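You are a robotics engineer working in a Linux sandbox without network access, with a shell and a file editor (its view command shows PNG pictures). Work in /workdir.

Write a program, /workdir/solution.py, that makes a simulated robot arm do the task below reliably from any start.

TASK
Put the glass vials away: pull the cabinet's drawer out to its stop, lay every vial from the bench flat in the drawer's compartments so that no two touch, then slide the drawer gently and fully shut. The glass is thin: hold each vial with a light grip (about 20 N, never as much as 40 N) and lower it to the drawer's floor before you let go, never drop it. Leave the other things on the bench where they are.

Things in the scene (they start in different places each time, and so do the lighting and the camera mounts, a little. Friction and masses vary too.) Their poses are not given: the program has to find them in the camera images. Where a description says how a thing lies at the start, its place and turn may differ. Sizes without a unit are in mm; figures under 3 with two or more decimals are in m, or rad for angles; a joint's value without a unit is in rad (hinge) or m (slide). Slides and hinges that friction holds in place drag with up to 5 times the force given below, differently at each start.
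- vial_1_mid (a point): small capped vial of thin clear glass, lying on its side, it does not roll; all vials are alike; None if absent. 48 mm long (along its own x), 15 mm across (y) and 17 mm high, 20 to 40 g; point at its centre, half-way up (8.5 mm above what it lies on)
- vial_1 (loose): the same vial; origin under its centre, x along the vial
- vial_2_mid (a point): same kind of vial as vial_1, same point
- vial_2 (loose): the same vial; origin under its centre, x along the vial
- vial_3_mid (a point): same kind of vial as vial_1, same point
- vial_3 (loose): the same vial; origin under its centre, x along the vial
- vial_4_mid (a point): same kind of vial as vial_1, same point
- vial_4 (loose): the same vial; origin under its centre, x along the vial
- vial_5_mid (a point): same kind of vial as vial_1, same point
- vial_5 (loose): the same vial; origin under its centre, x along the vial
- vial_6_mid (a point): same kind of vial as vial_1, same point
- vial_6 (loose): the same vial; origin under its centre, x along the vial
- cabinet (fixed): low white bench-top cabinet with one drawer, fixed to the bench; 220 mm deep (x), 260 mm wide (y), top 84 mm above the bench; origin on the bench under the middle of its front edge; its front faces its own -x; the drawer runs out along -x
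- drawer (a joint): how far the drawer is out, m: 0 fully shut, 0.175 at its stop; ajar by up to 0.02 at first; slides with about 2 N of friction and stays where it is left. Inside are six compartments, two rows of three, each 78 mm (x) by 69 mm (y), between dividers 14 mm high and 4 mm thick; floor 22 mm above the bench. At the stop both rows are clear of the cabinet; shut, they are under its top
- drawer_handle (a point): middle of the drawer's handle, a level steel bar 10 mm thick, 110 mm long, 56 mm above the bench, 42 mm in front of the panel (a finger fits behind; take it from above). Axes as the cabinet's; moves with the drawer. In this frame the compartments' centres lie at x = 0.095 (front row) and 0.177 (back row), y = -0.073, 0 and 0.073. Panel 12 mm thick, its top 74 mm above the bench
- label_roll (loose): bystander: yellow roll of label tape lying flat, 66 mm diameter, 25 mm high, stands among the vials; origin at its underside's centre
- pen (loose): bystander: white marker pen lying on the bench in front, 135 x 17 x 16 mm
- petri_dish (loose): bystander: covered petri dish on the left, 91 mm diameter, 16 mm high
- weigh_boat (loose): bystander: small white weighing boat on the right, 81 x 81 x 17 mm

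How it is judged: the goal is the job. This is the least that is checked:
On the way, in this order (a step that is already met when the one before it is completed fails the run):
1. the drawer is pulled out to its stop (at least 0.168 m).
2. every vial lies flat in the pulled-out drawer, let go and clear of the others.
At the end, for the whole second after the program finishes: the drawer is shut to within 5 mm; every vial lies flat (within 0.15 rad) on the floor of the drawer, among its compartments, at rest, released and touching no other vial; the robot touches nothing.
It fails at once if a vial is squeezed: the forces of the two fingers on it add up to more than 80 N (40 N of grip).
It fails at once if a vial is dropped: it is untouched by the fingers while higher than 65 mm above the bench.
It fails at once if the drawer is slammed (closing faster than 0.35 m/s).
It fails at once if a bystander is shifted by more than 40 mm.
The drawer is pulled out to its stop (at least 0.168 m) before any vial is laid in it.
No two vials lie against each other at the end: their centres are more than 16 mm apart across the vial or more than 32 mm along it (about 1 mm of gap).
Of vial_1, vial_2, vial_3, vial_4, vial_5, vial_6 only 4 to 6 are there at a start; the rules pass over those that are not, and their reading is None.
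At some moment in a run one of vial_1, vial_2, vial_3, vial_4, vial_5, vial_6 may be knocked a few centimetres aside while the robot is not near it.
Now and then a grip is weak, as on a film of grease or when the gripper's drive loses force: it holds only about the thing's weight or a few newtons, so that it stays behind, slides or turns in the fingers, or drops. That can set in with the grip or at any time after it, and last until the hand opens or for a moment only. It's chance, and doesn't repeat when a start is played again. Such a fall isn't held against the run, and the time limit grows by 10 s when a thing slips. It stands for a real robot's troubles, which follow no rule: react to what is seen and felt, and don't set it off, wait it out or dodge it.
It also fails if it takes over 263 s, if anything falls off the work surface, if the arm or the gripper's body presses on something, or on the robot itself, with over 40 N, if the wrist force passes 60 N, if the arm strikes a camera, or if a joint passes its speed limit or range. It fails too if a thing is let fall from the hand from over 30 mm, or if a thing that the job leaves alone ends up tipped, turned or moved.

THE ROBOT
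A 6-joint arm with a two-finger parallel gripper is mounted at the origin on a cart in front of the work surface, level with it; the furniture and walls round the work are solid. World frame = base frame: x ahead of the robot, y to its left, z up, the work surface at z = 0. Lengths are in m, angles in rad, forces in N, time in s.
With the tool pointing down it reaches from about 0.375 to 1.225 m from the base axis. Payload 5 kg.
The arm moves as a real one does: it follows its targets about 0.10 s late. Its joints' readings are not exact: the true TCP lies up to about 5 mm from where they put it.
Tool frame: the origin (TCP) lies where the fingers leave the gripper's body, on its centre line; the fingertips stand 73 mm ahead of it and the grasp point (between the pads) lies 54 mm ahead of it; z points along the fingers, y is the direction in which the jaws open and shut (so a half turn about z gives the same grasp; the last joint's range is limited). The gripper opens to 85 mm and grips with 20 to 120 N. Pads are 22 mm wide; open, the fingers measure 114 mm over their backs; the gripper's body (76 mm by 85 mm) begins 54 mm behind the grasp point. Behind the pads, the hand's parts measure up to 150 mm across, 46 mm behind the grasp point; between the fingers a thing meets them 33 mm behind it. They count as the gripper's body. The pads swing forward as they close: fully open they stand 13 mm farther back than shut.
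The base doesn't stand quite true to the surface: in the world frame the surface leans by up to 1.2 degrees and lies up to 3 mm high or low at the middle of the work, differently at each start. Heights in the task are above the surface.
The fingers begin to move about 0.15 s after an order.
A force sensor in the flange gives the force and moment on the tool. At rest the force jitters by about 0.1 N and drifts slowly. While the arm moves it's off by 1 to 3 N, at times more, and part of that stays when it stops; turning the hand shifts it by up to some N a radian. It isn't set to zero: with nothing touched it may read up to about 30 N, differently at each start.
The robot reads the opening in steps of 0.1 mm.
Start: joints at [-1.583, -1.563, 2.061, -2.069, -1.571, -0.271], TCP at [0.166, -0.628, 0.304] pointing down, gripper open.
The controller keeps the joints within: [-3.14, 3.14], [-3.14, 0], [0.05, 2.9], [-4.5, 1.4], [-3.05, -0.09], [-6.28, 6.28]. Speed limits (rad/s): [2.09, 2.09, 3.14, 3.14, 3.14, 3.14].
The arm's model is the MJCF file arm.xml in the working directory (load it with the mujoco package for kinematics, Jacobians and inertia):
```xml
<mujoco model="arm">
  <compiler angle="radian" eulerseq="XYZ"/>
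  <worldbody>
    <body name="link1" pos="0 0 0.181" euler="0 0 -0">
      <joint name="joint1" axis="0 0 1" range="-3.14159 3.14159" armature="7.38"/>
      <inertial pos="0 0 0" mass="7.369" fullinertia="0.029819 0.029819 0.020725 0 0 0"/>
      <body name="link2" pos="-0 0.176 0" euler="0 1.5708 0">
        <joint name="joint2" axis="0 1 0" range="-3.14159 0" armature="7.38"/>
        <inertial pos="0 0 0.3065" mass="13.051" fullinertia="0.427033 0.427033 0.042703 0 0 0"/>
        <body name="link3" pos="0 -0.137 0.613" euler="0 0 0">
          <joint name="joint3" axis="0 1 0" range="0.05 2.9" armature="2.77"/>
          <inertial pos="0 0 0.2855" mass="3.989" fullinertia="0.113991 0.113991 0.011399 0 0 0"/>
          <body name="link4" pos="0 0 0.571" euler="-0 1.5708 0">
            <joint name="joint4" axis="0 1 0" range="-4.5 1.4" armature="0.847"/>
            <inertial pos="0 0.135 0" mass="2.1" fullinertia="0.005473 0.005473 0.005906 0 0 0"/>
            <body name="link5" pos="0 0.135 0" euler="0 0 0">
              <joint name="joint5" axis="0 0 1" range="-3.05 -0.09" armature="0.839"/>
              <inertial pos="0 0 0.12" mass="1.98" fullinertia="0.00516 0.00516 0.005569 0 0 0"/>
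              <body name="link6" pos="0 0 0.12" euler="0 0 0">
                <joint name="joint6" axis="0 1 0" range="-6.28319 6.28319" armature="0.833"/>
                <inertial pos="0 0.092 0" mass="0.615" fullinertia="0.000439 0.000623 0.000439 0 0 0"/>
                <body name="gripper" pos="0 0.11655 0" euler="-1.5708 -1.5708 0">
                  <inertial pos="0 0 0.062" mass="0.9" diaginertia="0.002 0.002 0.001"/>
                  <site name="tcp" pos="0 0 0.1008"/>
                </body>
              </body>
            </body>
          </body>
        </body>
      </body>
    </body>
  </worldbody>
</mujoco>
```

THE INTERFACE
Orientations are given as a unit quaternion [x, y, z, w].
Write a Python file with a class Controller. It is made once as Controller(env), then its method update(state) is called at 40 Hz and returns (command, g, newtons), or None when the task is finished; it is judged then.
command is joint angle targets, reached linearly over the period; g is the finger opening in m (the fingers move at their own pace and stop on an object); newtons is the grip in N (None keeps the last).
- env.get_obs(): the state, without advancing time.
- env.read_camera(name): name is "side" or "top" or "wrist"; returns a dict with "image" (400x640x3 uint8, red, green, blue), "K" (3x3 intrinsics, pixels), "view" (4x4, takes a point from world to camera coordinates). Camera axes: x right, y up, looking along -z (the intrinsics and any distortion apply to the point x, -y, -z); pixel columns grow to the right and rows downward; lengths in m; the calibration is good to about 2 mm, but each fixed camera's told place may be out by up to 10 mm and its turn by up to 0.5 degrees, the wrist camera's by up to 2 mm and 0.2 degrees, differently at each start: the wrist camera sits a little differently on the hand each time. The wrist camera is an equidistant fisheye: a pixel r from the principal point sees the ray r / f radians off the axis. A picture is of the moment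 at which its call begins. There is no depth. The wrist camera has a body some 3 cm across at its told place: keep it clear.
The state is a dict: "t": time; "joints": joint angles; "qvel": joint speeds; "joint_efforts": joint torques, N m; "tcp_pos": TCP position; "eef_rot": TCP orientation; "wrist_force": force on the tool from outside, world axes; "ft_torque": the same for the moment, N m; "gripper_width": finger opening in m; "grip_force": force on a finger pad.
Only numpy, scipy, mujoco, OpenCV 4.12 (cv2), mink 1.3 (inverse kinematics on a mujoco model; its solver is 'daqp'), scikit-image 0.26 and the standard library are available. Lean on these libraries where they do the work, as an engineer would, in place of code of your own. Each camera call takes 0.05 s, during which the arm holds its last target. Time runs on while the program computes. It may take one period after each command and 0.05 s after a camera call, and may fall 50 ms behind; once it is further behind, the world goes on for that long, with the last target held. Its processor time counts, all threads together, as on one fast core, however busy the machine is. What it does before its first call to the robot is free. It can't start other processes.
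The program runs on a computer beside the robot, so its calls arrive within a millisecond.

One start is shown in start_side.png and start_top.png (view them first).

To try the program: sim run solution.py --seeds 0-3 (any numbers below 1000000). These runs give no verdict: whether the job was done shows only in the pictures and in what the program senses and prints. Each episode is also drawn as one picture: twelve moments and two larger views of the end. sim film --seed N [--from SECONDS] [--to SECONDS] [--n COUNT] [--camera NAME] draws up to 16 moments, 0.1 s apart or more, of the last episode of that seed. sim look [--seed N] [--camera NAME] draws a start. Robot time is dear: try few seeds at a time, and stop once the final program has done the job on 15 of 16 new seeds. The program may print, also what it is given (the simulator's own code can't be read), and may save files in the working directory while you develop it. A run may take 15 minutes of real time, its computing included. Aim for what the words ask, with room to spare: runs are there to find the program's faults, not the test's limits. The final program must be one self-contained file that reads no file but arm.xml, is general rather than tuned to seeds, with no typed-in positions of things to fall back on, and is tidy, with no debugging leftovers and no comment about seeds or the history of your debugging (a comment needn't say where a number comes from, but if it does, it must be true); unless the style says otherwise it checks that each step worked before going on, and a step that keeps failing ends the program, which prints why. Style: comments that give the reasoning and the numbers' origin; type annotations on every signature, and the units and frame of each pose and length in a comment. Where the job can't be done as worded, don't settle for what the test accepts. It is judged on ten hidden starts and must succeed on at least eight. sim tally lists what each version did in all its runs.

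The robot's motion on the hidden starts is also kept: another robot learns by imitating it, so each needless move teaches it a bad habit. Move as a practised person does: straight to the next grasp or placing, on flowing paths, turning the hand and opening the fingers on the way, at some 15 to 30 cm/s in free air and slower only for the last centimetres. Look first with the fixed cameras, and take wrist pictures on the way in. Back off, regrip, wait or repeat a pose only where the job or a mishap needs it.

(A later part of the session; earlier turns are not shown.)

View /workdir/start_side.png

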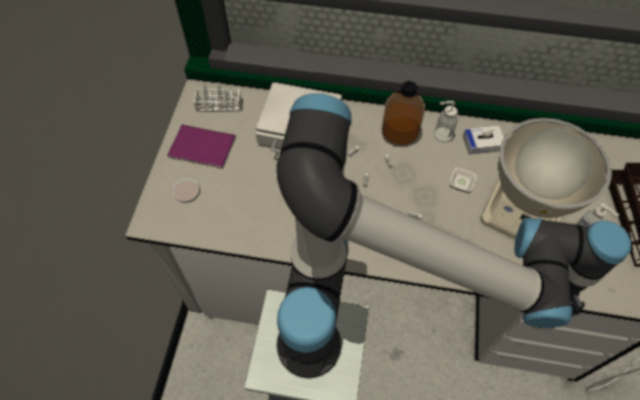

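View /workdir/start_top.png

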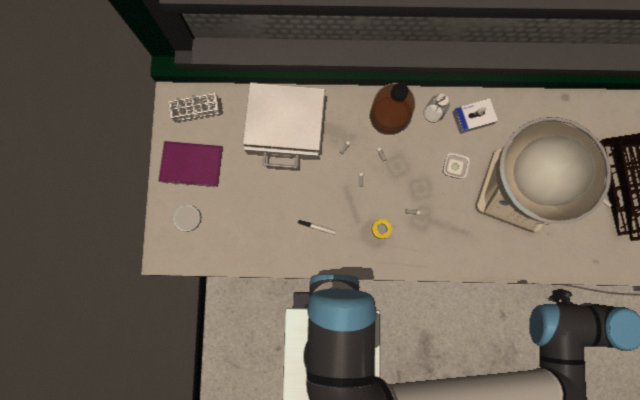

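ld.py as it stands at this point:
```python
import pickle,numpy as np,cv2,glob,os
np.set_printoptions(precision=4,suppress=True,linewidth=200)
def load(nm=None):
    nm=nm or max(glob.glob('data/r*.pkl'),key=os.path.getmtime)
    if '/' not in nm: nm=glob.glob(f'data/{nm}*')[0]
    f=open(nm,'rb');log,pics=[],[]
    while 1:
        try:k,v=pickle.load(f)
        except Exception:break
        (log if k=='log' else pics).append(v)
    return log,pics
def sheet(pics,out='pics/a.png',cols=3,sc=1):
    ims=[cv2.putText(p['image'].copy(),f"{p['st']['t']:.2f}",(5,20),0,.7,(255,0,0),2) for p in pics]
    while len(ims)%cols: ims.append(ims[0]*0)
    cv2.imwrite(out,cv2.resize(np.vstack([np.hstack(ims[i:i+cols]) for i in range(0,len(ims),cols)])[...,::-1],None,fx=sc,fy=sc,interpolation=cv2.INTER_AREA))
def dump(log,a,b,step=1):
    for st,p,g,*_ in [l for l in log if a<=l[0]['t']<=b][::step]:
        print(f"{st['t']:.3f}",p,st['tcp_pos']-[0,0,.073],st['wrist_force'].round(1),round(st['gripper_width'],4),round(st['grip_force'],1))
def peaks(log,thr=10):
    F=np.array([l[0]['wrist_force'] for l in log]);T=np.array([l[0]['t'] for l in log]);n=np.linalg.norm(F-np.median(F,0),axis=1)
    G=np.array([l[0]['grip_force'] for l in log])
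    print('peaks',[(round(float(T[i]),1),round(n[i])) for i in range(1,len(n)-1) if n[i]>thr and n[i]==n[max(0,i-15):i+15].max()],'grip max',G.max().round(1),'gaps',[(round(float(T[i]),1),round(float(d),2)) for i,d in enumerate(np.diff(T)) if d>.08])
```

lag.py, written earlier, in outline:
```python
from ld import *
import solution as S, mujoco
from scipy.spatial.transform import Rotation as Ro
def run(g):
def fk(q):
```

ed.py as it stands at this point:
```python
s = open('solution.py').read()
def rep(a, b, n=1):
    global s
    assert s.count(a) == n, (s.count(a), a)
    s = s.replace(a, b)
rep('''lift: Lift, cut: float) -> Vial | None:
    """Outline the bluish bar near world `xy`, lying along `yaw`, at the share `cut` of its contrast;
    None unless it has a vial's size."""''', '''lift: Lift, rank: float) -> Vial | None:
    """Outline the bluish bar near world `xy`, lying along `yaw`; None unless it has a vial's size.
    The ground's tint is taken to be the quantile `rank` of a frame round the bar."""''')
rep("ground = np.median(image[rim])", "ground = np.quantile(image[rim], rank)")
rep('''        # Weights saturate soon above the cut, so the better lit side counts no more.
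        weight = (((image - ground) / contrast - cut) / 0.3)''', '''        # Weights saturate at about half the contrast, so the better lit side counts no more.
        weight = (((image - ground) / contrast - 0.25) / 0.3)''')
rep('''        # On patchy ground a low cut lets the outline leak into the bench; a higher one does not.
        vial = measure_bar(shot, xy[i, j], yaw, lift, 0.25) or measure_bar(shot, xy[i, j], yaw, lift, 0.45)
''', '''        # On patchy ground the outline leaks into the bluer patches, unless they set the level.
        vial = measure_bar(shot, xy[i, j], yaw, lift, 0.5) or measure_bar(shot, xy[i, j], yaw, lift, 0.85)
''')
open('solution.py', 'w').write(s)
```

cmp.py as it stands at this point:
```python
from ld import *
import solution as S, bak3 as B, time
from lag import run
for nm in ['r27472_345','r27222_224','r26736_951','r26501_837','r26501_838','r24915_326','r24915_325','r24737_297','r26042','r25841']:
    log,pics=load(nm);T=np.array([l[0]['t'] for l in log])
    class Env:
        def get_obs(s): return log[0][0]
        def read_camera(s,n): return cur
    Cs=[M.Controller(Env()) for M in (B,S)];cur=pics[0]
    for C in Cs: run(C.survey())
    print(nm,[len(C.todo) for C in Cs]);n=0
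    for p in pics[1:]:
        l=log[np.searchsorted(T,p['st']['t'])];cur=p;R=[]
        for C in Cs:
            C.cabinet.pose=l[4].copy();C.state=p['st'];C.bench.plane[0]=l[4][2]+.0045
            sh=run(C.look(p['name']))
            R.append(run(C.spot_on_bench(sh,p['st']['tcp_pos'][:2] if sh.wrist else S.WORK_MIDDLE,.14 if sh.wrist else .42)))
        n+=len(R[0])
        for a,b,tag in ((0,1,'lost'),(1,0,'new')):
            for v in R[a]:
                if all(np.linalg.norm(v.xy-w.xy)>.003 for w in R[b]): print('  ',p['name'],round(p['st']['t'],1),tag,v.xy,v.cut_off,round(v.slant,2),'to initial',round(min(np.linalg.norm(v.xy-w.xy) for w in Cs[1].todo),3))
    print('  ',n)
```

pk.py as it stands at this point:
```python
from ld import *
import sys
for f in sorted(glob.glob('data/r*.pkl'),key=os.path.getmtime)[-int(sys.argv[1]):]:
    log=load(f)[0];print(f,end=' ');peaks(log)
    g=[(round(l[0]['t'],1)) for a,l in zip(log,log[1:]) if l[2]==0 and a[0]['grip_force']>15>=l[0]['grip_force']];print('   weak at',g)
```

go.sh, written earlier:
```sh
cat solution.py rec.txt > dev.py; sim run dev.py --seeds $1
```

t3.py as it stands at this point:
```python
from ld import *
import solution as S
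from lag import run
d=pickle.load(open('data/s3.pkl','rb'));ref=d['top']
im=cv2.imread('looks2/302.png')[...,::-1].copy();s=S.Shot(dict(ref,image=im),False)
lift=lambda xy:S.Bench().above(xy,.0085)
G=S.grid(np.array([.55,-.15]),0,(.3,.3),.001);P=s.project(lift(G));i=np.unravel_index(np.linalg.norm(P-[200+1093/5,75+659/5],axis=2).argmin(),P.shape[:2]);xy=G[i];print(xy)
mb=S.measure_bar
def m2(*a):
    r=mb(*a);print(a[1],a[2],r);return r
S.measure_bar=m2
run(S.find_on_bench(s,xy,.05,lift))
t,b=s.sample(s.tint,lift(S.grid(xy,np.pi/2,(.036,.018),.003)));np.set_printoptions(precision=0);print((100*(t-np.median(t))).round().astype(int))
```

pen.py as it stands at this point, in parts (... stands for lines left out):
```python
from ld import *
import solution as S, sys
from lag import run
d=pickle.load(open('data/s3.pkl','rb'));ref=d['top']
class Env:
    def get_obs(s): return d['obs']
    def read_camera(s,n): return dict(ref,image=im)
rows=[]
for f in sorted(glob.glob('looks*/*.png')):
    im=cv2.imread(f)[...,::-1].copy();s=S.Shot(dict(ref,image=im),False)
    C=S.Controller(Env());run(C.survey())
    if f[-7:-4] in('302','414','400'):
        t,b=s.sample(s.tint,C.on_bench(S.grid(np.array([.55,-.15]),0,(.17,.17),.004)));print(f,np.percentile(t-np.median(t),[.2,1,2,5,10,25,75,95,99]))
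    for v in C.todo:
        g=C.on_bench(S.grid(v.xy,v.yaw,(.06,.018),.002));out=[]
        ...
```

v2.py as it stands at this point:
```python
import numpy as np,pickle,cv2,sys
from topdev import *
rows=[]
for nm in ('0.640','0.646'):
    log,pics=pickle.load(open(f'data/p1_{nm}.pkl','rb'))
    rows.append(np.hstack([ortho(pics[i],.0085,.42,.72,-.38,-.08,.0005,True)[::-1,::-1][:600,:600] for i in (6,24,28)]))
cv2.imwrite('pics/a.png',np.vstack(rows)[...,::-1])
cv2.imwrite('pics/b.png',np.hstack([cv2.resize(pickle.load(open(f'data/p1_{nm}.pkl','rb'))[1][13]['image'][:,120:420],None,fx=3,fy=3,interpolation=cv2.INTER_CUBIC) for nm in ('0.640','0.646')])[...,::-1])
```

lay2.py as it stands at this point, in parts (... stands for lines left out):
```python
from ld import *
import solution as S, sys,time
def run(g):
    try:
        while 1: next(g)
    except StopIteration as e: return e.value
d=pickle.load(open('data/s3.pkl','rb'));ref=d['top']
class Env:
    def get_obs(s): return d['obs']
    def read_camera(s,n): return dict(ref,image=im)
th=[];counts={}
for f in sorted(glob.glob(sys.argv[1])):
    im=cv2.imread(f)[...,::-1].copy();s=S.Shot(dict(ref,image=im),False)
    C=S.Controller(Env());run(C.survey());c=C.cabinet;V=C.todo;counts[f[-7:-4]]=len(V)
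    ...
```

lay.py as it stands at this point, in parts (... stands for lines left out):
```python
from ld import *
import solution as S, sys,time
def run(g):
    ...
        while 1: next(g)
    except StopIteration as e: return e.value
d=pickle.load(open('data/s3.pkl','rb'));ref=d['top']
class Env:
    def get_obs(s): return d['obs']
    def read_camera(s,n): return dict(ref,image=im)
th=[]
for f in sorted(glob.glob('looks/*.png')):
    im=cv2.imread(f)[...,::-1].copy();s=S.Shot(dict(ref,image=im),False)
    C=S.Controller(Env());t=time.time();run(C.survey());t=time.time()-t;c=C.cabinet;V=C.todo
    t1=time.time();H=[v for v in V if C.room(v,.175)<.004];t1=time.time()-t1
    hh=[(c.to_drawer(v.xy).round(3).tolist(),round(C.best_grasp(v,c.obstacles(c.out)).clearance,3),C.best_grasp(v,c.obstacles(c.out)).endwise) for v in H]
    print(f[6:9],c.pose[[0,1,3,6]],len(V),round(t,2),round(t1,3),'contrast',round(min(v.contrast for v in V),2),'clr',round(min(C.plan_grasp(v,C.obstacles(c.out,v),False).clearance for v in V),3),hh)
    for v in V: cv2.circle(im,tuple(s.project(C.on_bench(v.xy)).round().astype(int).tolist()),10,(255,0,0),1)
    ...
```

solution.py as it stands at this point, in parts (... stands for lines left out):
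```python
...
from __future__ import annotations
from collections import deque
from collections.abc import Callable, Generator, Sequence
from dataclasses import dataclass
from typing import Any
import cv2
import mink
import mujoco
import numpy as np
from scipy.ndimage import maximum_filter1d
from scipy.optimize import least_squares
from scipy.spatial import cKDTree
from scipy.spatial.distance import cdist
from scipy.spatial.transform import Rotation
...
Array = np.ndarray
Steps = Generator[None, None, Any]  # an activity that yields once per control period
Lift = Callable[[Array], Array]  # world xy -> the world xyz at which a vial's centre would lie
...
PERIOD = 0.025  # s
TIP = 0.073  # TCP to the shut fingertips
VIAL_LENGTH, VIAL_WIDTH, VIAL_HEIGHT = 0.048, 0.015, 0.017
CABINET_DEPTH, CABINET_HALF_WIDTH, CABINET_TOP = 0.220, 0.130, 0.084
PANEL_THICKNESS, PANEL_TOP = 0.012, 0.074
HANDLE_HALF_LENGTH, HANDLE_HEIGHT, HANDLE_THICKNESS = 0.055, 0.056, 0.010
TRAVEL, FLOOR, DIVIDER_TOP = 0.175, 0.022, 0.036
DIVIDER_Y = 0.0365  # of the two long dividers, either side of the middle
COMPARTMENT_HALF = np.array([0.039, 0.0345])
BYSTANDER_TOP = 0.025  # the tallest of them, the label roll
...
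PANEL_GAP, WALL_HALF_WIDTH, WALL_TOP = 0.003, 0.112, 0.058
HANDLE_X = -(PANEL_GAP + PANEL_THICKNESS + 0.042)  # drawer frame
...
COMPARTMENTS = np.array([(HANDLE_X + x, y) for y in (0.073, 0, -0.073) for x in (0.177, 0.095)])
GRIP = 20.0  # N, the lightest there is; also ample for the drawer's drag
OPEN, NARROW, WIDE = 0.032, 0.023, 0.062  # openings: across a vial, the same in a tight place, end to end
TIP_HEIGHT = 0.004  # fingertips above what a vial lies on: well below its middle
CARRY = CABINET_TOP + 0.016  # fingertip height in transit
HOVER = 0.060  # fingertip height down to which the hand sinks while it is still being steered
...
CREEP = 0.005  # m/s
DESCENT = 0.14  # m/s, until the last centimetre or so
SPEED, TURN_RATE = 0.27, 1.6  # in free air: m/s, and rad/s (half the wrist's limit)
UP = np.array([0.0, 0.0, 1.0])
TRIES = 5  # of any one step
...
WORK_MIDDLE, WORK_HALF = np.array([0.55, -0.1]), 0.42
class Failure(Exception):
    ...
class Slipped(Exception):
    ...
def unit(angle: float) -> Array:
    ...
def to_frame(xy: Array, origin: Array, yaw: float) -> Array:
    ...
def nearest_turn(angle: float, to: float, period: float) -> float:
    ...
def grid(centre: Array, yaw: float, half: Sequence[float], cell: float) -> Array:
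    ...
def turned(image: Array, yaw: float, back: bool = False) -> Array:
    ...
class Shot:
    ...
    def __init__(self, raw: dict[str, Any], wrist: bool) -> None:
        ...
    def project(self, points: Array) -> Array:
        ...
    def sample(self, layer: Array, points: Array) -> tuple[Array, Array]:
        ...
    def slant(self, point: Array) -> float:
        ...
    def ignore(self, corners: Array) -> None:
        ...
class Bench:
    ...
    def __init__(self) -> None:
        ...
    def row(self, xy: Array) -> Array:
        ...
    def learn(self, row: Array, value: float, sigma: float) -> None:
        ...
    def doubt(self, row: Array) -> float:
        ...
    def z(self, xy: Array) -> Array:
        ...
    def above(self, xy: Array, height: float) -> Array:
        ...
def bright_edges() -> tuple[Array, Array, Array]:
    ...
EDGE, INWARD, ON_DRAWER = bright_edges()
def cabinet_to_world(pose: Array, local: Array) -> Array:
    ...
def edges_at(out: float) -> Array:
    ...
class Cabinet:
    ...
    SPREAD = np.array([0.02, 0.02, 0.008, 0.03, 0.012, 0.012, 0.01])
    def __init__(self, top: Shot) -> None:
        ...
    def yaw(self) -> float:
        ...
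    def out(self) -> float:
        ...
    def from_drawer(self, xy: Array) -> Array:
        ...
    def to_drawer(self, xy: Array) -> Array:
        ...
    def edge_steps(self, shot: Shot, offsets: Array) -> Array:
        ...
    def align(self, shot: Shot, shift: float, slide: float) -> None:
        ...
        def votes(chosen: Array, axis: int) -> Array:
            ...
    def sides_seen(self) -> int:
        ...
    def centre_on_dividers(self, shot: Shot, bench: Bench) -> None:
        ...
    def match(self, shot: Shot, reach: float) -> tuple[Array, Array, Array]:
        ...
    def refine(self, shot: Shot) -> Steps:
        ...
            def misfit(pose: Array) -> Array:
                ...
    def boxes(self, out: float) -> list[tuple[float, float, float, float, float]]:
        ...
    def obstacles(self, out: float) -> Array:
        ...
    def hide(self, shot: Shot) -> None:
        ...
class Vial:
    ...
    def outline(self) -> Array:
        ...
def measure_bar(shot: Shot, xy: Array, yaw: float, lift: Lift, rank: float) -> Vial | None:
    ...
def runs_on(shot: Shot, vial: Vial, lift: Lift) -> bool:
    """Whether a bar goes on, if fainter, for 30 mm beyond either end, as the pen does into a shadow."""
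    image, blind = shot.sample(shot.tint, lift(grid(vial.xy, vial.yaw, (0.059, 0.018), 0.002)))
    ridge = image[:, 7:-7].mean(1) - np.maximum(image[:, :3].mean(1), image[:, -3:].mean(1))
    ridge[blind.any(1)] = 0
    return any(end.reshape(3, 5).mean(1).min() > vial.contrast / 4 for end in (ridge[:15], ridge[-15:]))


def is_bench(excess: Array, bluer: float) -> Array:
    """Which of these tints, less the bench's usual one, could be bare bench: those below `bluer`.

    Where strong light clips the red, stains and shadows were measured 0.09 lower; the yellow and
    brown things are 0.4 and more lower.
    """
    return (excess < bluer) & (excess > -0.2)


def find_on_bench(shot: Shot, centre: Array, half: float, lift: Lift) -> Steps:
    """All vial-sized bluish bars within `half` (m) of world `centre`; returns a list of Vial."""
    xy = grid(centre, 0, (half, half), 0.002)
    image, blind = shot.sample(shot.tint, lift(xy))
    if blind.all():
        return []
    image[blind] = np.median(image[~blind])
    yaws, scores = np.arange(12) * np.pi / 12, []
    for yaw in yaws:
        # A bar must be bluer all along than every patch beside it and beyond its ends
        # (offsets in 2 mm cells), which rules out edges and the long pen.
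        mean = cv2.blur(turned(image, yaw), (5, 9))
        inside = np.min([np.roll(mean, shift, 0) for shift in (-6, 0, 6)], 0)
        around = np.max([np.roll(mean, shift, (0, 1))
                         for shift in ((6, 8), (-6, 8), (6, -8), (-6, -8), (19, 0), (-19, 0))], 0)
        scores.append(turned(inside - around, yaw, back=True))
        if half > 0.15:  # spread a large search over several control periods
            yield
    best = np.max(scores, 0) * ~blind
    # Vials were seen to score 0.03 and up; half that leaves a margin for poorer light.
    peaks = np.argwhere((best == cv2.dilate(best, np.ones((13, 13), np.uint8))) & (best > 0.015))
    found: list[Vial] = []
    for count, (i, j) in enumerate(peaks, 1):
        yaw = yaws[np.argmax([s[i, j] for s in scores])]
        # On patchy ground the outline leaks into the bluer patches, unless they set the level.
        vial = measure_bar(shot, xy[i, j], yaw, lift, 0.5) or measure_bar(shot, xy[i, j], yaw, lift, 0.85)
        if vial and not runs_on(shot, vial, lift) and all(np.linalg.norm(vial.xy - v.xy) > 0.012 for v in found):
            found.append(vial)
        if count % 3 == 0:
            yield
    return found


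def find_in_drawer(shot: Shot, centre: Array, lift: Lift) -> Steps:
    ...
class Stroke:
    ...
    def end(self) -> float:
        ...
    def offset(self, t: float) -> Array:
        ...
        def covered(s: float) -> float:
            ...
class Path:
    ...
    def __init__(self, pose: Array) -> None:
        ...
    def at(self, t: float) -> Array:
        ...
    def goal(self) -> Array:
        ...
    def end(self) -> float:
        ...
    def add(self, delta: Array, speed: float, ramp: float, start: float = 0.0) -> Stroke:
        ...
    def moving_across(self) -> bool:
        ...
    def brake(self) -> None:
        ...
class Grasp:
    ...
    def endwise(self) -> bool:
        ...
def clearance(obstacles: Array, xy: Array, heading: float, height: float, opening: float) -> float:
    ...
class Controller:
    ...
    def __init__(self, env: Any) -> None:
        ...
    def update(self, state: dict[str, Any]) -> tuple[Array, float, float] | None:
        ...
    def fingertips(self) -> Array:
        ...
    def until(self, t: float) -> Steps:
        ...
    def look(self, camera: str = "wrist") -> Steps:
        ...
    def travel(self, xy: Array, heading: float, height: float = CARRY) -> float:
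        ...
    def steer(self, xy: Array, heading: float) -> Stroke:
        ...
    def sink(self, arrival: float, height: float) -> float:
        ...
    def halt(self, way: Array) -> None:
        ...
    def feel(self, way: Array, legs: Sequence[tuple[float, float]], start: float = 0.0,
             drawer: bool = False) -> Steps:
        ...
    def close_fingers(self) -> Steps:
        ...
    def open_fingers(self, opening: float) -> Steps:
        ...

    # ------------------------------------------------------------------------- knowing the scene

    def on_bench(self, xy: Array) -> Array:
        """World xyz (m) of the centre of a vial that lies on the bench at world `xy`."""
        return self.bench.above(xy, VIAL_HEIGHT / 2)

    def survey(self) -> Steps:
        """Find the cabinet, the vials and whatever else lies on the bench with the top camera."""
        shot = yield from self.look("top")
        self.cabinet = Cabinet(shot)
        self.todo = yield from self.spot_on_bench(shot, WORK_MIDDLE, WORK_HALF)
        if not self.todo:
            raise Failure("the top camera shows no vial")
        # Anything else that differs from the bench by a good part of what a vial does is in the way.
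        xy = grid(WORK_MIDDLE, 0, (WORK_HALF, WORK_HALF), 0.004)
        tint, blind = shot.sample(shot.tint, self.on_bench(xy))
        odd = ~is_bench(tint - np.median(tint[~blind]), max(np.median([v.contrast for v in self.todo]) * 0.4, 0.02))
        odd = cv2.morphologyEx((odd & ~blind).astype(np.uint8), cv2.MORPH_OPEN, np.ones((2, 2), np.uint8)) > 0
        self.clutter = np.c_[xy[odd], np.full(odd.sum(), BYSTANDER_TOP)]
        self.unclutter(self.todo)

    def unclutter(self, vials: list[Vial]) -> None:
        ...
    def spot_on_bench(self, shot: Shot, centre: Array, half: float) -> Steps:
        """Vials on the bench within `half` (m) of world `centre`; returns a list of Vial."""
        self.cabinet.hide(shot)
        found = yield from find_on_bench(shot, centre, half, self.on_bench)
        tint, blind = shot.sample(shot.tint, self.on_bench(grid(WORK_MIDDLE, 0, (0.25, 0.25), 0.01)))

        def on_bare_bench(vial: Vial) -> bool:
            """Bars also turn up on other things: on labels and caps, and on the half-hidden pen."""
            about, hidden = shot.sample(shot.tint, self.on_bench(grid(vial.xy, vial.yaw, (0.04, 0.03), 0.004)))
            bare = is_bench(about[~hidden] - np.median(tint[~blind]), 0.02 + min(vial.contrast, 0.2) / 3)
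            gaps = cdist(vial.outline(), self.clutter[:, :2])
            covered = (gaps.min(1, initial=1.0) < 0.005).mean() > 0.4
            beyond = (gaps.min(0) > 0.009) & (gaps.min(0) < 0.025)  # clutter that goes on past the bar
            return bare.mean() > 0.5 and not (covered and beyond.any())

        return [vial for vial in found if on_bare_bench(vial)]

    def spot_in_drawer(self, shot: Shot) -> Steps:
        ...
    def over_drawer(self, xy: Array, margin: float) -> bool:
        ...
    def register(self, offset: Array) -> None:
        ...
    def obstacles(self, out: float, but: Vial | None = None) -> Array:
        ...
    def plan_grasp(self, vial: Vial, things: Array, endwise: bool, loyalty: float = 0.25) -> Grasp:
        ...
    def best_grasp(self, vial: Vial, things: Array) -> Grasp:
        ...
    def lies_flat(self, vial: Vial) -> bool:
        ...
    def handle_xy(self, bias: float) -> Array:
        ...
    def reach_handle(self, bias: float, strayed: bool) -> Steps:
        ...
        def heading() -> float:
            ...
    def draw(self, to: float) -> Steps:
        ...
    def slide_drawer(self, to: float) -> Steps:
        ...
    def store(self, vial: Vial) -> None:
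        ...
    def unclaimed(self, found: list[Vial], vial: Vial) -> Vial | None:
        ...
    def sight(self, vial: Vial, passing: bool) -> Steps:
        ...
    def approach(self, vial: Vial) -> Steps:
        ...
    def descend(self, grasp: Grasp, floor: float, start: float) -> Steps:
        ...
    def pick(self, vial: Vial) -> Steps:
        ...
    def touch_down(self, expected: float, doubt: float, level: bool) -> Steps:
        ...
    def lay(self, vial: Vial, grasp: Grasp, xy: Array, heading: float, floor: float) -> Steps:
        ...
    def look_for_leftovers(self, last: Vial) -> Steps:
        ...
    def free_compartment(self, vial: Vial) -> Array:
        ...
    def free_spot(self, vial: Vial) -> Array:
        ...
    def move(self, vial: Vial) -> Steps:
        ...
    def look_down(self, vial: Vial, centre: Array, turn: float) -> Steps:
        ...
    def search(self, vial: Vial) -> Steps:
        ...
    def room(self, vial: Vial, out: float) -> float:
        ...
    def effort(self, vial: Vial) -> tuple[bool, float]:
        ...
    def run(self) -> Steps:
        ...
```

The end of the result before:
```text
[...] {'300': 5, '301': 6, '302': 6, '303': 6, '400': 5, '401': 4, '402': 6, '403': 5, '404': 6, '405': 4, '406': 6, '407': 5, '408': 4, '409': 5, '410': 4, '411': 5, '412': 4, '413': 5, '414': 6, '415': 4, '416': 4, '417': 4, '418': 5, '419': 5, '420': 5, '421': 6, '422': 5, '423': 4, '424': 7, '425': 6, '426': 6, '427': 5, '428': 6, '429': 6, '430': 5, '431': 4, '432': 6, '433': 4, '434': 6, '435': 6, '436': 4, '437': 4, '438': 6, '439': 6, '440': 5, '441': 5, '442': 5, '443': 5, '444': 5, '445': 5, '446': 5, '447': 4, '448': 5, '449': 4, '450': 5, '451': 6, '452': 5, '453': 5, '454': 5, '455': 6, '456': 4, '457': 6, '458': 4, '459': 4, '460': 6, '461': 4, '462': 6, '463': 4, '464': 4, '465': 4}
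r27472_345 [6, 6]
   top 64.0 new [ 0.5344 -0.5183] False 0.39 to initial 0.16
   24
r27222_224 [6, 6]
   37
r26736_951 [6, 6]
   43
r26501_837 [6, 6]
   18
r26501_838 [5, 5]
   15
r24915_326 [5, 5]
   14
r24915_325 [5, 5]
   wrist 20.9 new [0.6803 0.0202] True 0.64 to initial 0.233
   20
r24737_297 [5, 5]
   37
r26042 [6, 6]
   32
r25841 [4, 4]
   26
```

```bash
cd /workdir && cat > fp.py <<'EOF'
from ld import *
import solution as S, bak4 as B
from lag import run
d=pickle.load(open('data/s3.pkl','rb'));ref=d['top']
class Env:
    def get_obs(s): return d['obs']
    def read_camera(s,n): return dict(ref,image=im)
tr=[];ims=[]
for f in sorted(glob.glob('looks*/*.png')):
    im=cv2.imread(f)[...,::-1].copy();s=S.Shot(dict(ref,image=im),False)
    C=S.Controller(Env());run(C.survey());D=B.Controller(Env());run(D.survey());C.cabinet.hide(s)
    tint,bl=s.sample(s.tint,C.on_bench(S.grid(S.WORK_MIDDLE,0,(.25,.25),.01)));m=np.median(tint[~bl])
    for v in C.todo:
        about,h=s.sample(s.tint,C.on_bench(S.grid(v.xy,v.yaw,(.04,.03),.004)));b=S.is_bench(about[~h]-m,.02+min(v.contrast,.2)/3).mean()
        r=(f[-7:-4],v.xy.round(2).tolist(),round(b,2),round(v.contrast,3),round(v.contrast/np.median([w.contrast for w in C.todo]),2))
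        if all(np.linalg.norm(v.xy-w.xy)>.003 for w in D.todo): print(r);ims.append(s.sample(im,C.on_bench(S.grid(v.xy,v.yaw,(.06,.04),.0005)))[0])
        else: tr.append(r)
print(sorted(tr,key=lambda r:r[2])[:8]);print(sorted(tr,key=lambda r:r[4])[:5])
cv2.imwrite('pics/a.png',np.hstack(ims)[...,::-1])
EOF
python fp.py | sed 's/np.float64//g'
```

View /workdir/pics/a.png

```text
('126', [0.56, -0.48], (1.0), 0.037, (0.37))
('302', [0.5, -0.3], (0.9), 0.162, (0.97))
('400', [0.53, -0.51], (1.0), 0.042, (0.42))
('424', [0.54, -0.47], (1.0), 0.032, (0.34))
('430', [0.41, -0.03], (0.88), 0.152, (1.11))
('434', [0.51, -0.49], (0.88), 0.085, (0.85))
('441', [0.53, -0.49], (0.99), 0.047, (0.57))
('448', [0.61, -0.47], (0.51), 0.025, (0.4))
[('465', [0.4, -0.36], (0.88), 0.155, (0.95)), ('107', [0.59, -0.2], (0.89), 0.126, (0.98)), ('107', [0.59, -0.35], (0.89), 0.126, (0.97)), ('114', [0.59, -0.39], (0.89), 0.144, (0.93)), ('114', [0.59, -0.15], (0.89), 0.143, (0.92)), ('114', [0.59, -0.23], (0.89), 0.161, (1.04)), ('114', [0.62, -0.33], (0.89), 0.155, (1.0)), ('115', [0.55, -0.26], (0.89), 0.132, (1.03))]
[('402', [0.55, -0.08], (0.91), 0.058, (0.74)), ('417', [0.57, -0.17], (0.91), 0.066, (0.74)), ('110', [0.57, -0.16], (0.9), 0.045, (0.78)), ('135', [0.55, -0.21], (0.9), 0.049, (0.78)), ('301', [0.63, -0.28], (0.9), 0.059, (0.78))]
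```

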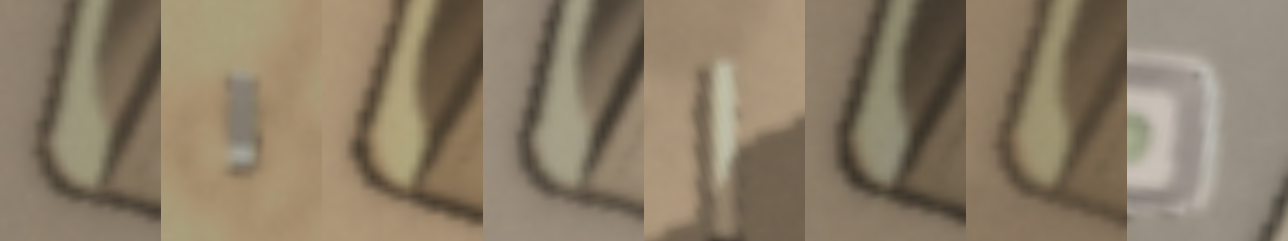

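```bash
cd /workdir && cat > ed.py <<'EOF'
s = open('solution.py').read()
def rep(a, b, n=1):
    global s
    assert s.count(a) == n, (s.count(a), a)
    s = s.replace(a, b)
a = s.index('def is_bench('); b = s.index('def find_on_bench(')
s = s[:a] + s[b:]
rep('''half: float, lift: Lift) -> Steps:
    """All vial-sized bluish bars within `half` (m) of world `centre`; returns a list of Vial."""''',
'''half: float, lift: Lift, patchy: bool) -> Steps:
    """All vial-sized bluish bars within `half` (m) of world `centre`; returns a list of Vial.
    `patchy` says that the bench's own tint is uneven."""''')
rep('''        # On patchy ground the outline leaks into the bluer patches, unless they set the level.
        vial = measure_bar(shot, xy[i, j], yaw, lift, 0.5) or measure_bar(shot, xy[i, j], yaw, lift, 0.85)
''', '''        vial = measure_bar(shot, xy[i, j], yaw, lift, 0.5)
        if patchy and not vial:  # the outline leaks into the bluer patches, unless they set the level
            vial = measure_bar(shot, xy[i, j], yaw, lift, 0.85)
''')
rep('''    def survey(self) -> Steps:''', '''    def bench_tint(self, shot: Shot) -> tuple[float, float]:
        """The least and the usual tint of bare bench in a picture. They are all but equal, except
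        where strong light clips the red: stains and shadows then read up to 0.09 lower."""
        tint, blind = shot.sample(shot.tint, self.on_bench(grid(WORK_MIDDLE, 0, (0.25, 0.25), 0.01)))
        usual = float(np.median(tint[~blind]))
        return float(np.quantile(tint[~blind & (tint > usual - 0.15)], 0.05)), usual

    def survey(self) -> Steps:''')
rep('''        odd = ~is_bench(tint - np.median(tint[~blind]), max(np.median([v.contrast for v in self.todo]) * 0.4, 0.02))
''', '''        (least, usual), margin = self.bench_tint(shot), max(np.median([v.contrast for v in self.todo]) * 0.4, 0.02)
        odd = (tint < least - margin) | (tint > usual + margin)
''')
rep('''        found = yield from find_on_bench(shot, centre, half, self.on_bench)
        tint, blind = shot.sample(shot.tint, self.on_bench(grid(WORK_MIDDLE, 0, (0.25, 0.25), 0.01)))
''', '''        least, usual = self.bench_tint(shot)
        found = yield from find_on_bench(shot, centre, half, self.on_bench, patchy=usual - least > 0.04)
''')
rep('''            bare = is_bench(about[~hidden] - np.median(tint[~blind]), 0.02 + min(vial.contrast, 0.2) / 3)
''', '''            margin = 0.02 + min(vial.contrast, 0.2) / 3
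            bare = (about[~hidden] > least - margin) & (about[~hidden] < usual + margin)
''')
rep("return bare.mean() > 0.5 and", "return bare.mean() > 0.6 and")
open('solution.py', 'w').write(s)
s=open('lay2.py').read().replace("counts[f[-7:-4]]=len(V)","counts[f[-7:-4]]=len(V);c.hide(s);sp=np.diff(C.bench_tint(s))[0]\n    if sp>.022: print(f,'spread',sp)");open('lay2.py','w').write(s)
EOF
python ed.py; python lay2.py 'looks/*.png' | grep -v clr;python lay2.py 'looks2/*.png' | grep -v clr;  python cmp.py
```

```text
{'100': 5, '101': 5, '102': 6, '103': 6, '104': 4, '105': 4, '106': 5, '107': 4, '108': 6, '109': 5, '110': 5, '111': 6, '112': 5, '113': 4, '114': 5, '115': 6, '116': 4, '117': 5, '118': 6, '119': 6, '120': 4, '121': 4, '122': 4, '123': 5, '124': 6, '125': 6, '126': 4, '127': 5, '128': 5, '129': 3, '130': 4, '131': 5, '132': 6, '133': 5, '134': 6, '135': 4, '136': 6, '137': 4, '138': 5, '139': 4}
looks2/302.png spread 0.08495885133743286
looks2/414.png spread 0.08378913998603821
looks2/421.png spread 0.04260745644569397
{'300': 5, '301': 6, '302': 6, '303': 6, '400': 4, '401': 4, '402': 6, '403': 5, '404': 6, '405': 4, '406': 6, '407': 5, '408': 4, '409': 5, '410': 4, '411': 5, '412': 4, '413': 5, '414': 6, '415': 4, '416': 4, '417': 4, '418': 5, '419': 5, '420': 5, '421': 6, '422': 5, '423': 4, '424': 6, '425': 6, '426': 6, '427': 5, '428': 6, '429': 6, '430': 4, '431': 4, '432': 6, '433': 4, '434': 5, '435': 6, '436': 4, '437': 4, '438': 6, '439': 6, '440': 5, '441': 4, '442': 5, '443': 5, '444': 5, '445': 5, '446': 5, '447': 4, '448': 4, '449': 4, '450': 5, '451': 6, '452': 5, '453': 5, '454': 5, '455': 6, '456': 4, '457': 6, '458': 4, '459': 4, '460': 6, '461': 4, '462': 6, '463': 4, '464': 4, '465': 4}
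r27472_345 [6, 6]
   24
r27222_224 [6, 6]
   wrist 18.1 lost [ 0.7623 -0.0866] True 0.92 to initial 0.135
   37
r26736_951 [6, 6]
   wrist 12.4 lost [0.4514 0.0474] False 0.64 to initial 0.138
   43
r26501_837 [6, 6]
   18
r26501_838 [5, 5]
   15
r24915_326 [5, 5]
   14
r24915_325 [5, 5]
   wrist 20.9 new [0.6803 0.0202] True 0.64 to initial 0.233
   20
r24737_297 [5, 5]
   37
r26042 [6, 6]
   32
r25841 [4, 4]
   26
```

```bash
cd /workdir && sh go.sh 300,302 2>&1 | cut -c1-110; python pk.py 2
```

```text
seed 300: ran (75.48 s, 0.05 s of it while the program computed)
  peaks (forces smoothed over 0.04 s; joint_speed as a share of its limit): {'wrist_N': 16.16, 'joint_speed': 
  printed:
    data/r29415_766.pkl
      4.3-4.9 feel empty False h=44.0 legs [43.6] plane [0.0003 0.0003 0.0005]  
      5.3 grip 0.0091 26.8
      5.3-8.5 feel drawer True h=39.1 legs [146. 153. 168.] plane [0.0003 0.0003 0.0005] out -0.1737 [ 0.6484 
      9.6 sight False [ 0.5204 -0.122 ] [0. 0.] inf
      10.0 sight True [ 0.5174 -0.1213] [-3.   0.8] 0.2
      10.5 sight True [ 0.5158 -0.1218] [-1.6 -0.5] 0.32
      10.5-13.4 feel empty True h=-1.9 legs [51.6 72. ] plane [-0.      0.0054 -0.0003]  
      13.8 grip 0.0143 25.1
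      15.8-18.2 feel held True h=25.6 legs [22.6 28.7 59. ] plane [-0.0011  0.0061  0.003 ]  
      19.5 sight True [ 0.5821 -0.2009] [0. 0.] 0.93
      20.0 sight True [ 0.5821 -0.2009] [0. 0.] 0.43
      20.4 sight True [ 0.5811 -0.1997] [-1.1  1.3] 0.33
      20.4-21.5 feel empty False h=4.2 legs [54. 56.] plane [-0.0011  0.0061  0.0017]  
      21.9 grip 0.0143 23.6
      24.0-25.8 feel held True h=26.2 legs [24.9 30.6 58.9] plane [-0.0011  0.0061  0.0017]  
      27.6 sight True [ 0.6223 -0.2684] [0. 0.] 0.97
      28.0 sight True [ 0.6223 -0.2684] [0. 0.] 0.47
      28.5 sight True [ 0.6205 -0.2665] [-1.8  1.9] 0.34
      28.5-29.6 feel empty False h=4.2 legs [54. 56.] plane [-0.0011  0.0057  0.002 ]  
      29.9 grip 0.0143 23.6
      32.0-33.5 feel held True h=26.1 legs [26.9 32.2 58.9] plane [-0.0011  0.0057  0.002 ]  
      35.1 sight True [ 0.5189 -0.3625] [0. 0.] 0.82
      35.6 sight True [ 0.5189 -0.3625] [0. 0.] 0.29
      36.0 sight True [ 0.5158 -0.3597] [-3.1  2.8] 0.32
      36.0-37.1 feel empty False h=4.3 legs [54. 56.] plane [-0.0011  0.0057  0.002 ]  
      37.5 grip 0.0144 23.0
      39.9-41.4 feel held True h=26.2 legs [26.9 32.2 58.9] plane [-0.0011  0.0057  0.002 ]  
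    A vial lies too close to the open drawer; shutting it to get at the vial.
      43.1-43.9 feel empty False h=43.2 legs [60.] plane [-0.0011  0.0057  0.0021]  
      44.3 grip 0.0091 27.0
      44.3-46.8 feel drawer True h=40.2 legs [169.1 171.1 181.1] plane [-0.0011  0.0057  0.0021] out 0.0005 [ 
      48.5 sight False [ 0.6213 -0.1004] [0. 0.] inf
      48.9 sight True [ 0.6213 -0.1004] [0. 0.] 0.39
      49.3 sight True [ 0.6197 -0.1012] [-1.7 -0.7] 0.36
      49.3-50.5 feel empty False h=4.2 legs [54. 56.] plane [-0.0011  0.0057  0.0021]  
      50.8 grip 0.0463 21.3
      52.4-53.8 feel held True h=4.1 legs [49.6 54.8 80.8] plane [-0.0011  0.0057  0.0021]  
      55.8-56.5 feel empty False h=43.2 legs [60.] plane [-0.0011  0.0057  0.0021]  
      56.9 grip 0.0091 27.0
      56.9-59.4 feel drawer True h=39.9 legs [169.2 171.2 181.2] plane [-0.0011  0.0057  0.0021] out -0.1755 [
      61.1 sight True [ 0.6197 -0.1312] [0. 0.] 0.82
      61.6 sight True [ 0.6326 -0.1501] [ 13.  -18.9] 0.7
      62.3 sight True [ 0.6207 -0.1341] [-11.9  16. ] 0.28
      63.3 sight True [ 0.6206 -0.1346] [-0.1 -0.6] 0.41
      63.3-64.3 feel empty False h=4.3 legs [54. 56.] plane [-0.0011  0.0057  0.0021]  
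      64.7 grip 0.0143 23.7
      66.3-67.8 feel held True h=26.0 legs [27.6 32.8 58.9] plane [-0.0011  0.0057  0.0021]  
      69.5-70.2 feel empty False h=44.7 legs [60.] plane [-0.0011  0.0058  0.0021]  
      70.6 grip 0.0091 27.0
      70.6-73.1 feel drawer True h=40.2 legs [169.1 171.1 181.1] plane [-0.0011  0.0058  0.0021] out 0.0005 [ 
    Done: 5 vials are in the drawer, and it is shut.
seed 302: ran (87.73 s)
  peaks (forces smoothed over 0.04 s; joint_speed as a share of its limit): {'wrist_N': 19.85, 'joint_speed': 
  printed:
    data/r29415_767.pkl
      4.4-5.0 feel empty False h=43.7 legs [43.1] plane [0.0006 0.0005 0.0015]  
      5.4 grip 0.0091 27.0
      5.4-8.8 feel drawer True h=38.1 legs [157.1 164.1 179.1] plane [0.0006 0.0005 0.0015] out -0.1748 [ 0.61
      9.9 sight False [ 0.4419 -0.081 ] [0. 0.] inf
      10.4 sight True [ 0.4376 -0.083 ] [-4.3 -2. ] 0.31
      10.9 sight True [ 0.4369 -0.0832] [-0.7 -0.2] 0.35
      10.9-13.7 feel empty True h=-1.4 legs [51.8 72. ] plane [0.0002 0.01   0.0009]  
      14.0 grip 0.0143 26.7
      16.1-18.6 feel held True h=24.9 legs [22.9 28.9 59.2] plane [-0.0008  0.0107  0.0035]  
      20.1 sight True [ 0.407  -0.1656] [ -4.  -11.8] 0.96
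      20.5 sight True [ 0.407  -0.1656] [0. 0.] 0.56
      20.9 sight True [ 0.407  -0.1609] [-0.   4.7] 0.34
      20.9-22.1 feel empty False h=4.3 legs [54. 56.] plane [-0.0007  0.0108  0.0004]  
      22.4 grip 0.0143 23.8
    The vial slipped out of the fingers; going back for it.
      22.8 sight False [ 0.4069 -0.1603] [0. 0.] inf
      23.4 sight False [ 0.4069 -0.1603] [0. 0.] inf
      23.8 sight True [ 0.4065 -0.1614] [-0.4 -1.1] 0.34
      23.8-25.1 feel empty False h=4.2 legs [94. 96.] plane [-0.0007  0.0108  0.0004]  
      25.5 grip 0.0143 23.6
      27.6-29.1 feel held True h=27.1 legs [25.8 31.3 58.9] plane [-0.0007  0.0108  0.0004]  
      30.6 sight True [ 0.5106 -0.1929] [0. 0.] 0.91
      31.1 sight True [ 0.5106 -0.1929] [0. 0.] 0.38
      31.6 sight True [ 0.508  -0.1914] [-2.6  1.4] 0.33
      31.6-32.6 feel empty False h=4.3 legs [54. 56.] plane [-0.0009  0.0092  0.0026]  
      33.0 grip 0.0143 23.5
      34.9-36.4 feel held True h=26.3 legs [27.  32.3 58.9] plane [-0.0009  0.0092  0.0026]  
      38.0 sight True [ 0.4712 -0.3379] [ -6.1 -16.1] 1.17
      38.5 sight True [ 0.4712 -0.3379] [0. 0.] 0.71
      38.9 sight True [ 0.4686 -0.3298] [-2.6  8.1] 0.33
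      39.4 sight True [ 0.4689 -0.3305] [ 0.3 -0.7] 0.41
      39.4-40.5 feel empty False h=4.3 legs [54. 56.] plane [-0.0009  0.009   0.0029]  
      40.9 grip 0.0143 24.1
      43.3-45.7 feel held True h=22.2 legs [26.4 31.8 58.9] plane [-0.0009  0.009   0.0029]  
      47.5 sight False [ 0.5662 -0.3375] [0. 0.] inf
      48.0 sight True [ 0.6473 -0.2391] [81.1 98.3] 0.65
      49.3 sight True [ 0.5567 -0.3435] [ -90.6 -104.4] 0.73
      50.8 sight True [ 0.5622 -0.3348] [5.5 8.7] 0.43
      51.4 sight True [ 0.5621 -0.3352] [-0.1 -0.4] 0.4
      51.4-52.5 feel empty False h=4.2 legs [55. 57.] plane [-0.0009  0.009   0.0029]  
      52.8 grip 0.0463 20.9
      54.1-55.5 feel held True h=4.1 legs [49.6 54.8 80.8] plane [-0.0009  0.009   0.0029]  
      56.6 sight True [ 0.5621 -0.3352] [0. 0.] 0.36
      57.2 sight True [ 0.5588 -0.338 ] [-3.3 -2.8] 0.34
      57.6 sight True [ 0.5565 -0.3381] [-2.3 -0.2] 0.35
      57.6-58.7 feel empty False h=4.2 legs [54. 56.] plane [-0.0009  0.009   0.0029]  
      59.1 grip 0.0143 24.2
      61.2-62.8 feel held True h=26.1 legs [26.6 32.  58.9] plane [-0.0009  0.009   0.0029]  
      63.9 sight True [ 0.683  -0.0596] [0. 0.] 0.83
      64.3 sight True [ 0.683  -0.0596] [0. 0.] 0.41
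      64.8 sight True [ 0.6787 -0.0597] [-4.3 -0.2] 0.36
      64.8-68.8 feel empty False h=4.3 legs [32. 56.] plane [-0.0009  0.009   0.0029]  
      69.2 grip 0.0463 21.1
      70.8-72.2 feel held True h=4.1 legs [49.6 54.8 80.8] plane [-0.0009  0.009   0.0029]  
      73.7 sight True [ 0.6787 -0.0897] [0. 0.] 0.35
      74.2 sight True [ 0.6827 -0.0921] [ 4.  -2.4] 0.35
      74.7 sight True [ 0.6833 -0.0945] [ 0.6 -2.4] 0.35
      74.7-75.7 feel empty False h=4.2 legs [54. 56.] plane [-0.0009  0.009   0.0029]  
      76.1 grip 0.0144 23.6
      78.1-80.0 feel held True h=25.2 legs [25.9 31.4 58.9] plane [-0.0009  0.009   0.0029]  
      81.8-82.5 feel empty False h=44.7 legs [60.] plane [-0.0007  0.0113  0.0024]  
      82.9 grip 0.0091 27.1
      82.9-85.3 feel drawer True h=40.1 legs [169.1 171.1 181.1] plane [-0.0007  0.0113  0.0024] out 0.0005 [ 
    Done: 6 vials are in the drawer, and it is shut.
seed 300 drawn, picture: /workdir/pics/film_33_300.png
seed 302 drawn, picture: /workdir/pics/film_33_302.png
2 run
data/r29415_766.pkl peaks [(5.6, 11), (8.5, 20), (13.4, 14), (37.4, 10), (46.8, 17), (50.8, 11), (57.2, 11), (59.4, 18), (70.8, 10), (73.1, 16)] grip max 28.3 gaps [(0.0, 0.12)]
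   weak at []
data/r29415_767.pkl peaks [(5.3, 13), (5.7, 11), (6.2, 12), (8.8, 21), (13.7, 29), (52.8, 10), (80.0, 11), (85.3, 20)] grip max 28.5 gaps []
   weak at [22.6, 44.3]
```

```bash
cd /workdir && cat > t4.py <<'EOF'
from ld import *
import solution as S
l1,p1=load('r29415_766');l2,p2=load('r29415_767')
sheet([p for p in p1 if 61<p['st']['t']<62.5]+[p for p in p2 if 47<p['st']['t']<52]+[p for p in p2 if 79.9<p['st']['t']<85 or 56.5<p['st']['t']<57])
for l in l2:
    if 47<l[0]['t']<52 and round(l[0]['t']*40)%12==0: print(round(l[0]['t'],2),l[1],l[2])
dump(l2,13.4,13.9)
EOF
python t4.py
```

View /workdir/pics/a.png

```text
47.1 [ 0.5083 -0.0403  0.0989 -3.7033] 0.023
47.4 [ 0.5238 -0.1198  0.0988 -4.024 ] 0.023
47.7 [ 0.5393 -0.1993  0.0987 -4.3446] 0.023
48.3 [ 0.5717 -0.3257  0.0985 -4.8311] 0.062
48.6 [ 0.5996 -0.297   0.0985 -4.6163] 0.062
48.9 [ 0.6283 -0.2623  0.0985 -4.3715] 0.062
49.2 [ 0.6469 -0.2397  0.0855 -4.2125] 0.062
49.5 [ 0.6438 -0.2433  0.0619 -4.1797] 0.062
49.8 [ 0.6178 -0.2731  0.0595 -3.9705] 0.062
50.1 [ 0.5883 -0.3071  0.0595 -3.7325] 0.062
50.4 [ 0.5614 -0.3381  0.0595 -3.5155] 0.062
50.7 [ 0.5567 -0.3435  0.0595 -3.4774] 0.062
51.0 [ 0.5587 -0.3404  0.0595 -3.4797] 0.062
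51.3 [ 0.5622 -0.3348  0.0595 -3.4837] 0.062
51.6 [ 0.5622 -0.3351  0.0537 -3.4784] 0.062
51.9 [ 0.5621 -0.3352  0.0149 -3.4757] 0.062
13.400 [ 0.4369 -0.0832 -0.0016 -2.9621] [ 0.4369 -0.0832 -0.0011] [-4.2  3.6  2.1] 0.023 0.0
13.425 [ 0.4369 -0.0832 -0.0018 -2.9621] [ 0.4369 -0.0832 -0.0012] [-3.6  4.2  1.8] 0.023 0.0
13.450 [ 0.4369 -0.0832 -0.0019 -2.9621] [ 0.4369 -0.0832 -0.0013] [-3.8  3.9  1.7] 0.023 0.0
13.475 [ 0.4369 -0.0832 -0.002  -2.9621] [ 0.4369 -0.0832 -0.0015] [-3.9  3.9  1.6] 0.023 0.0
13.500 [ 0.4369 -0.0832 -0.0021 -2.9621] [ 0.4369 -0.0832 -0.0016] [-3.8  3.9  1.3] 0.023 0.0
13.525 [ 0.4369 -0.0832 -0.0023 -2.9621] [ 0.4369 -0.0832 -0.0017] [-3.9  3.9  2. ] 0.023 0.0
13.550 [ 0.4369 -0.0832 -0.0024 -2.9621] [ 0.4369 -0.0832 -0.0018] [-4.   3.9  1.9] 0.023 0.0
13.575 [ 0.4369 -0.0832 -0.0025 -2.9621] [ 0.4369 -0.0832 -0.002 ] [-3.7  4.1  1.8] 0.023 0.0
13.600 [ 0.4369 -0.0832 -0.0026 -2.9621] [ 0.4369 -0.0832 -0.0021] [-4.6  4.   3.3] 0.023 1.1
13.625 [ 0.4369 -0.0832 -0.0012 -2.9621] [ 0.4369 -0.0832 -0.0022] [-9.5  6.4 16.1] 0.023 7.2
13.650 [ 0.4369 -0.0832 -0.0021 -2.9621] [ 0.437  -0.0832 -0.0022] [-14.6   9.1  28.1] 0.023 13.5
13.675 [ 0.4369 -0.0832 -0.002  -2.9621] [ 0.437  -0.0832 -0.0021] [-10.4   7.7  15.8] 0.023 7.1
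13.700 [ 0.4369 -0.0832 -0.0018 -2.9621] [ 0.4369 -0.0832 -0.002 ] [-4.   4.2  1.8] 0.023 0.0
13.725 [ 0.4369 -0.0832 -0.0013 -2.9621] [ 0.4369 -0.0832 -0.002 ] [-3.8  3.9  1.2] 0.023 0.0
13.750 [ 0.4369 -0.0832 -0.0006 -2.9621] [ 0.4369 -0.0832 -0.0019] [-3.9  4.2  1.4] 0.023 0.0
13.775 [ 0.4369 -0.0832  0.0002 -2.9621] [ 0.4369 -0.0832 -0.0019] [-4.   4.2  1.3] 0.023 0.0
13.800 [ 0.4369 -0.0832  0.0009 -2.9621] [ 0.4369 -0.0832 -0.0016] [-3.7  4.1  1. ] 0.023 0.0
13.825 [ 0.4369 -0.0832  0.0016 -2.9621] [ 0.4369 -0.0832 -0.0013] [-3.7  3.9  0.8] 0.023 0.0
13.850 [ 0.4369 -0.0832  0.0019 -2.9621] [ 0.4369 -0.0832 -0.0007] [-3.8  4.1  0.7] 0.023 0.0
13.875 [ 0.4369 -0.0832  0.0021 -2.9621] [ 0.4369 -0.0832 -0.0001] [-4.3  4.1  1.3] 0.0206 0.0
13.900 [ 0.4369 -0.0832  0.0021 -2.9621] [ 0.4369 -0.0832  0.0005] [-4.   4.3  1.3] 0.0171 0.0
```

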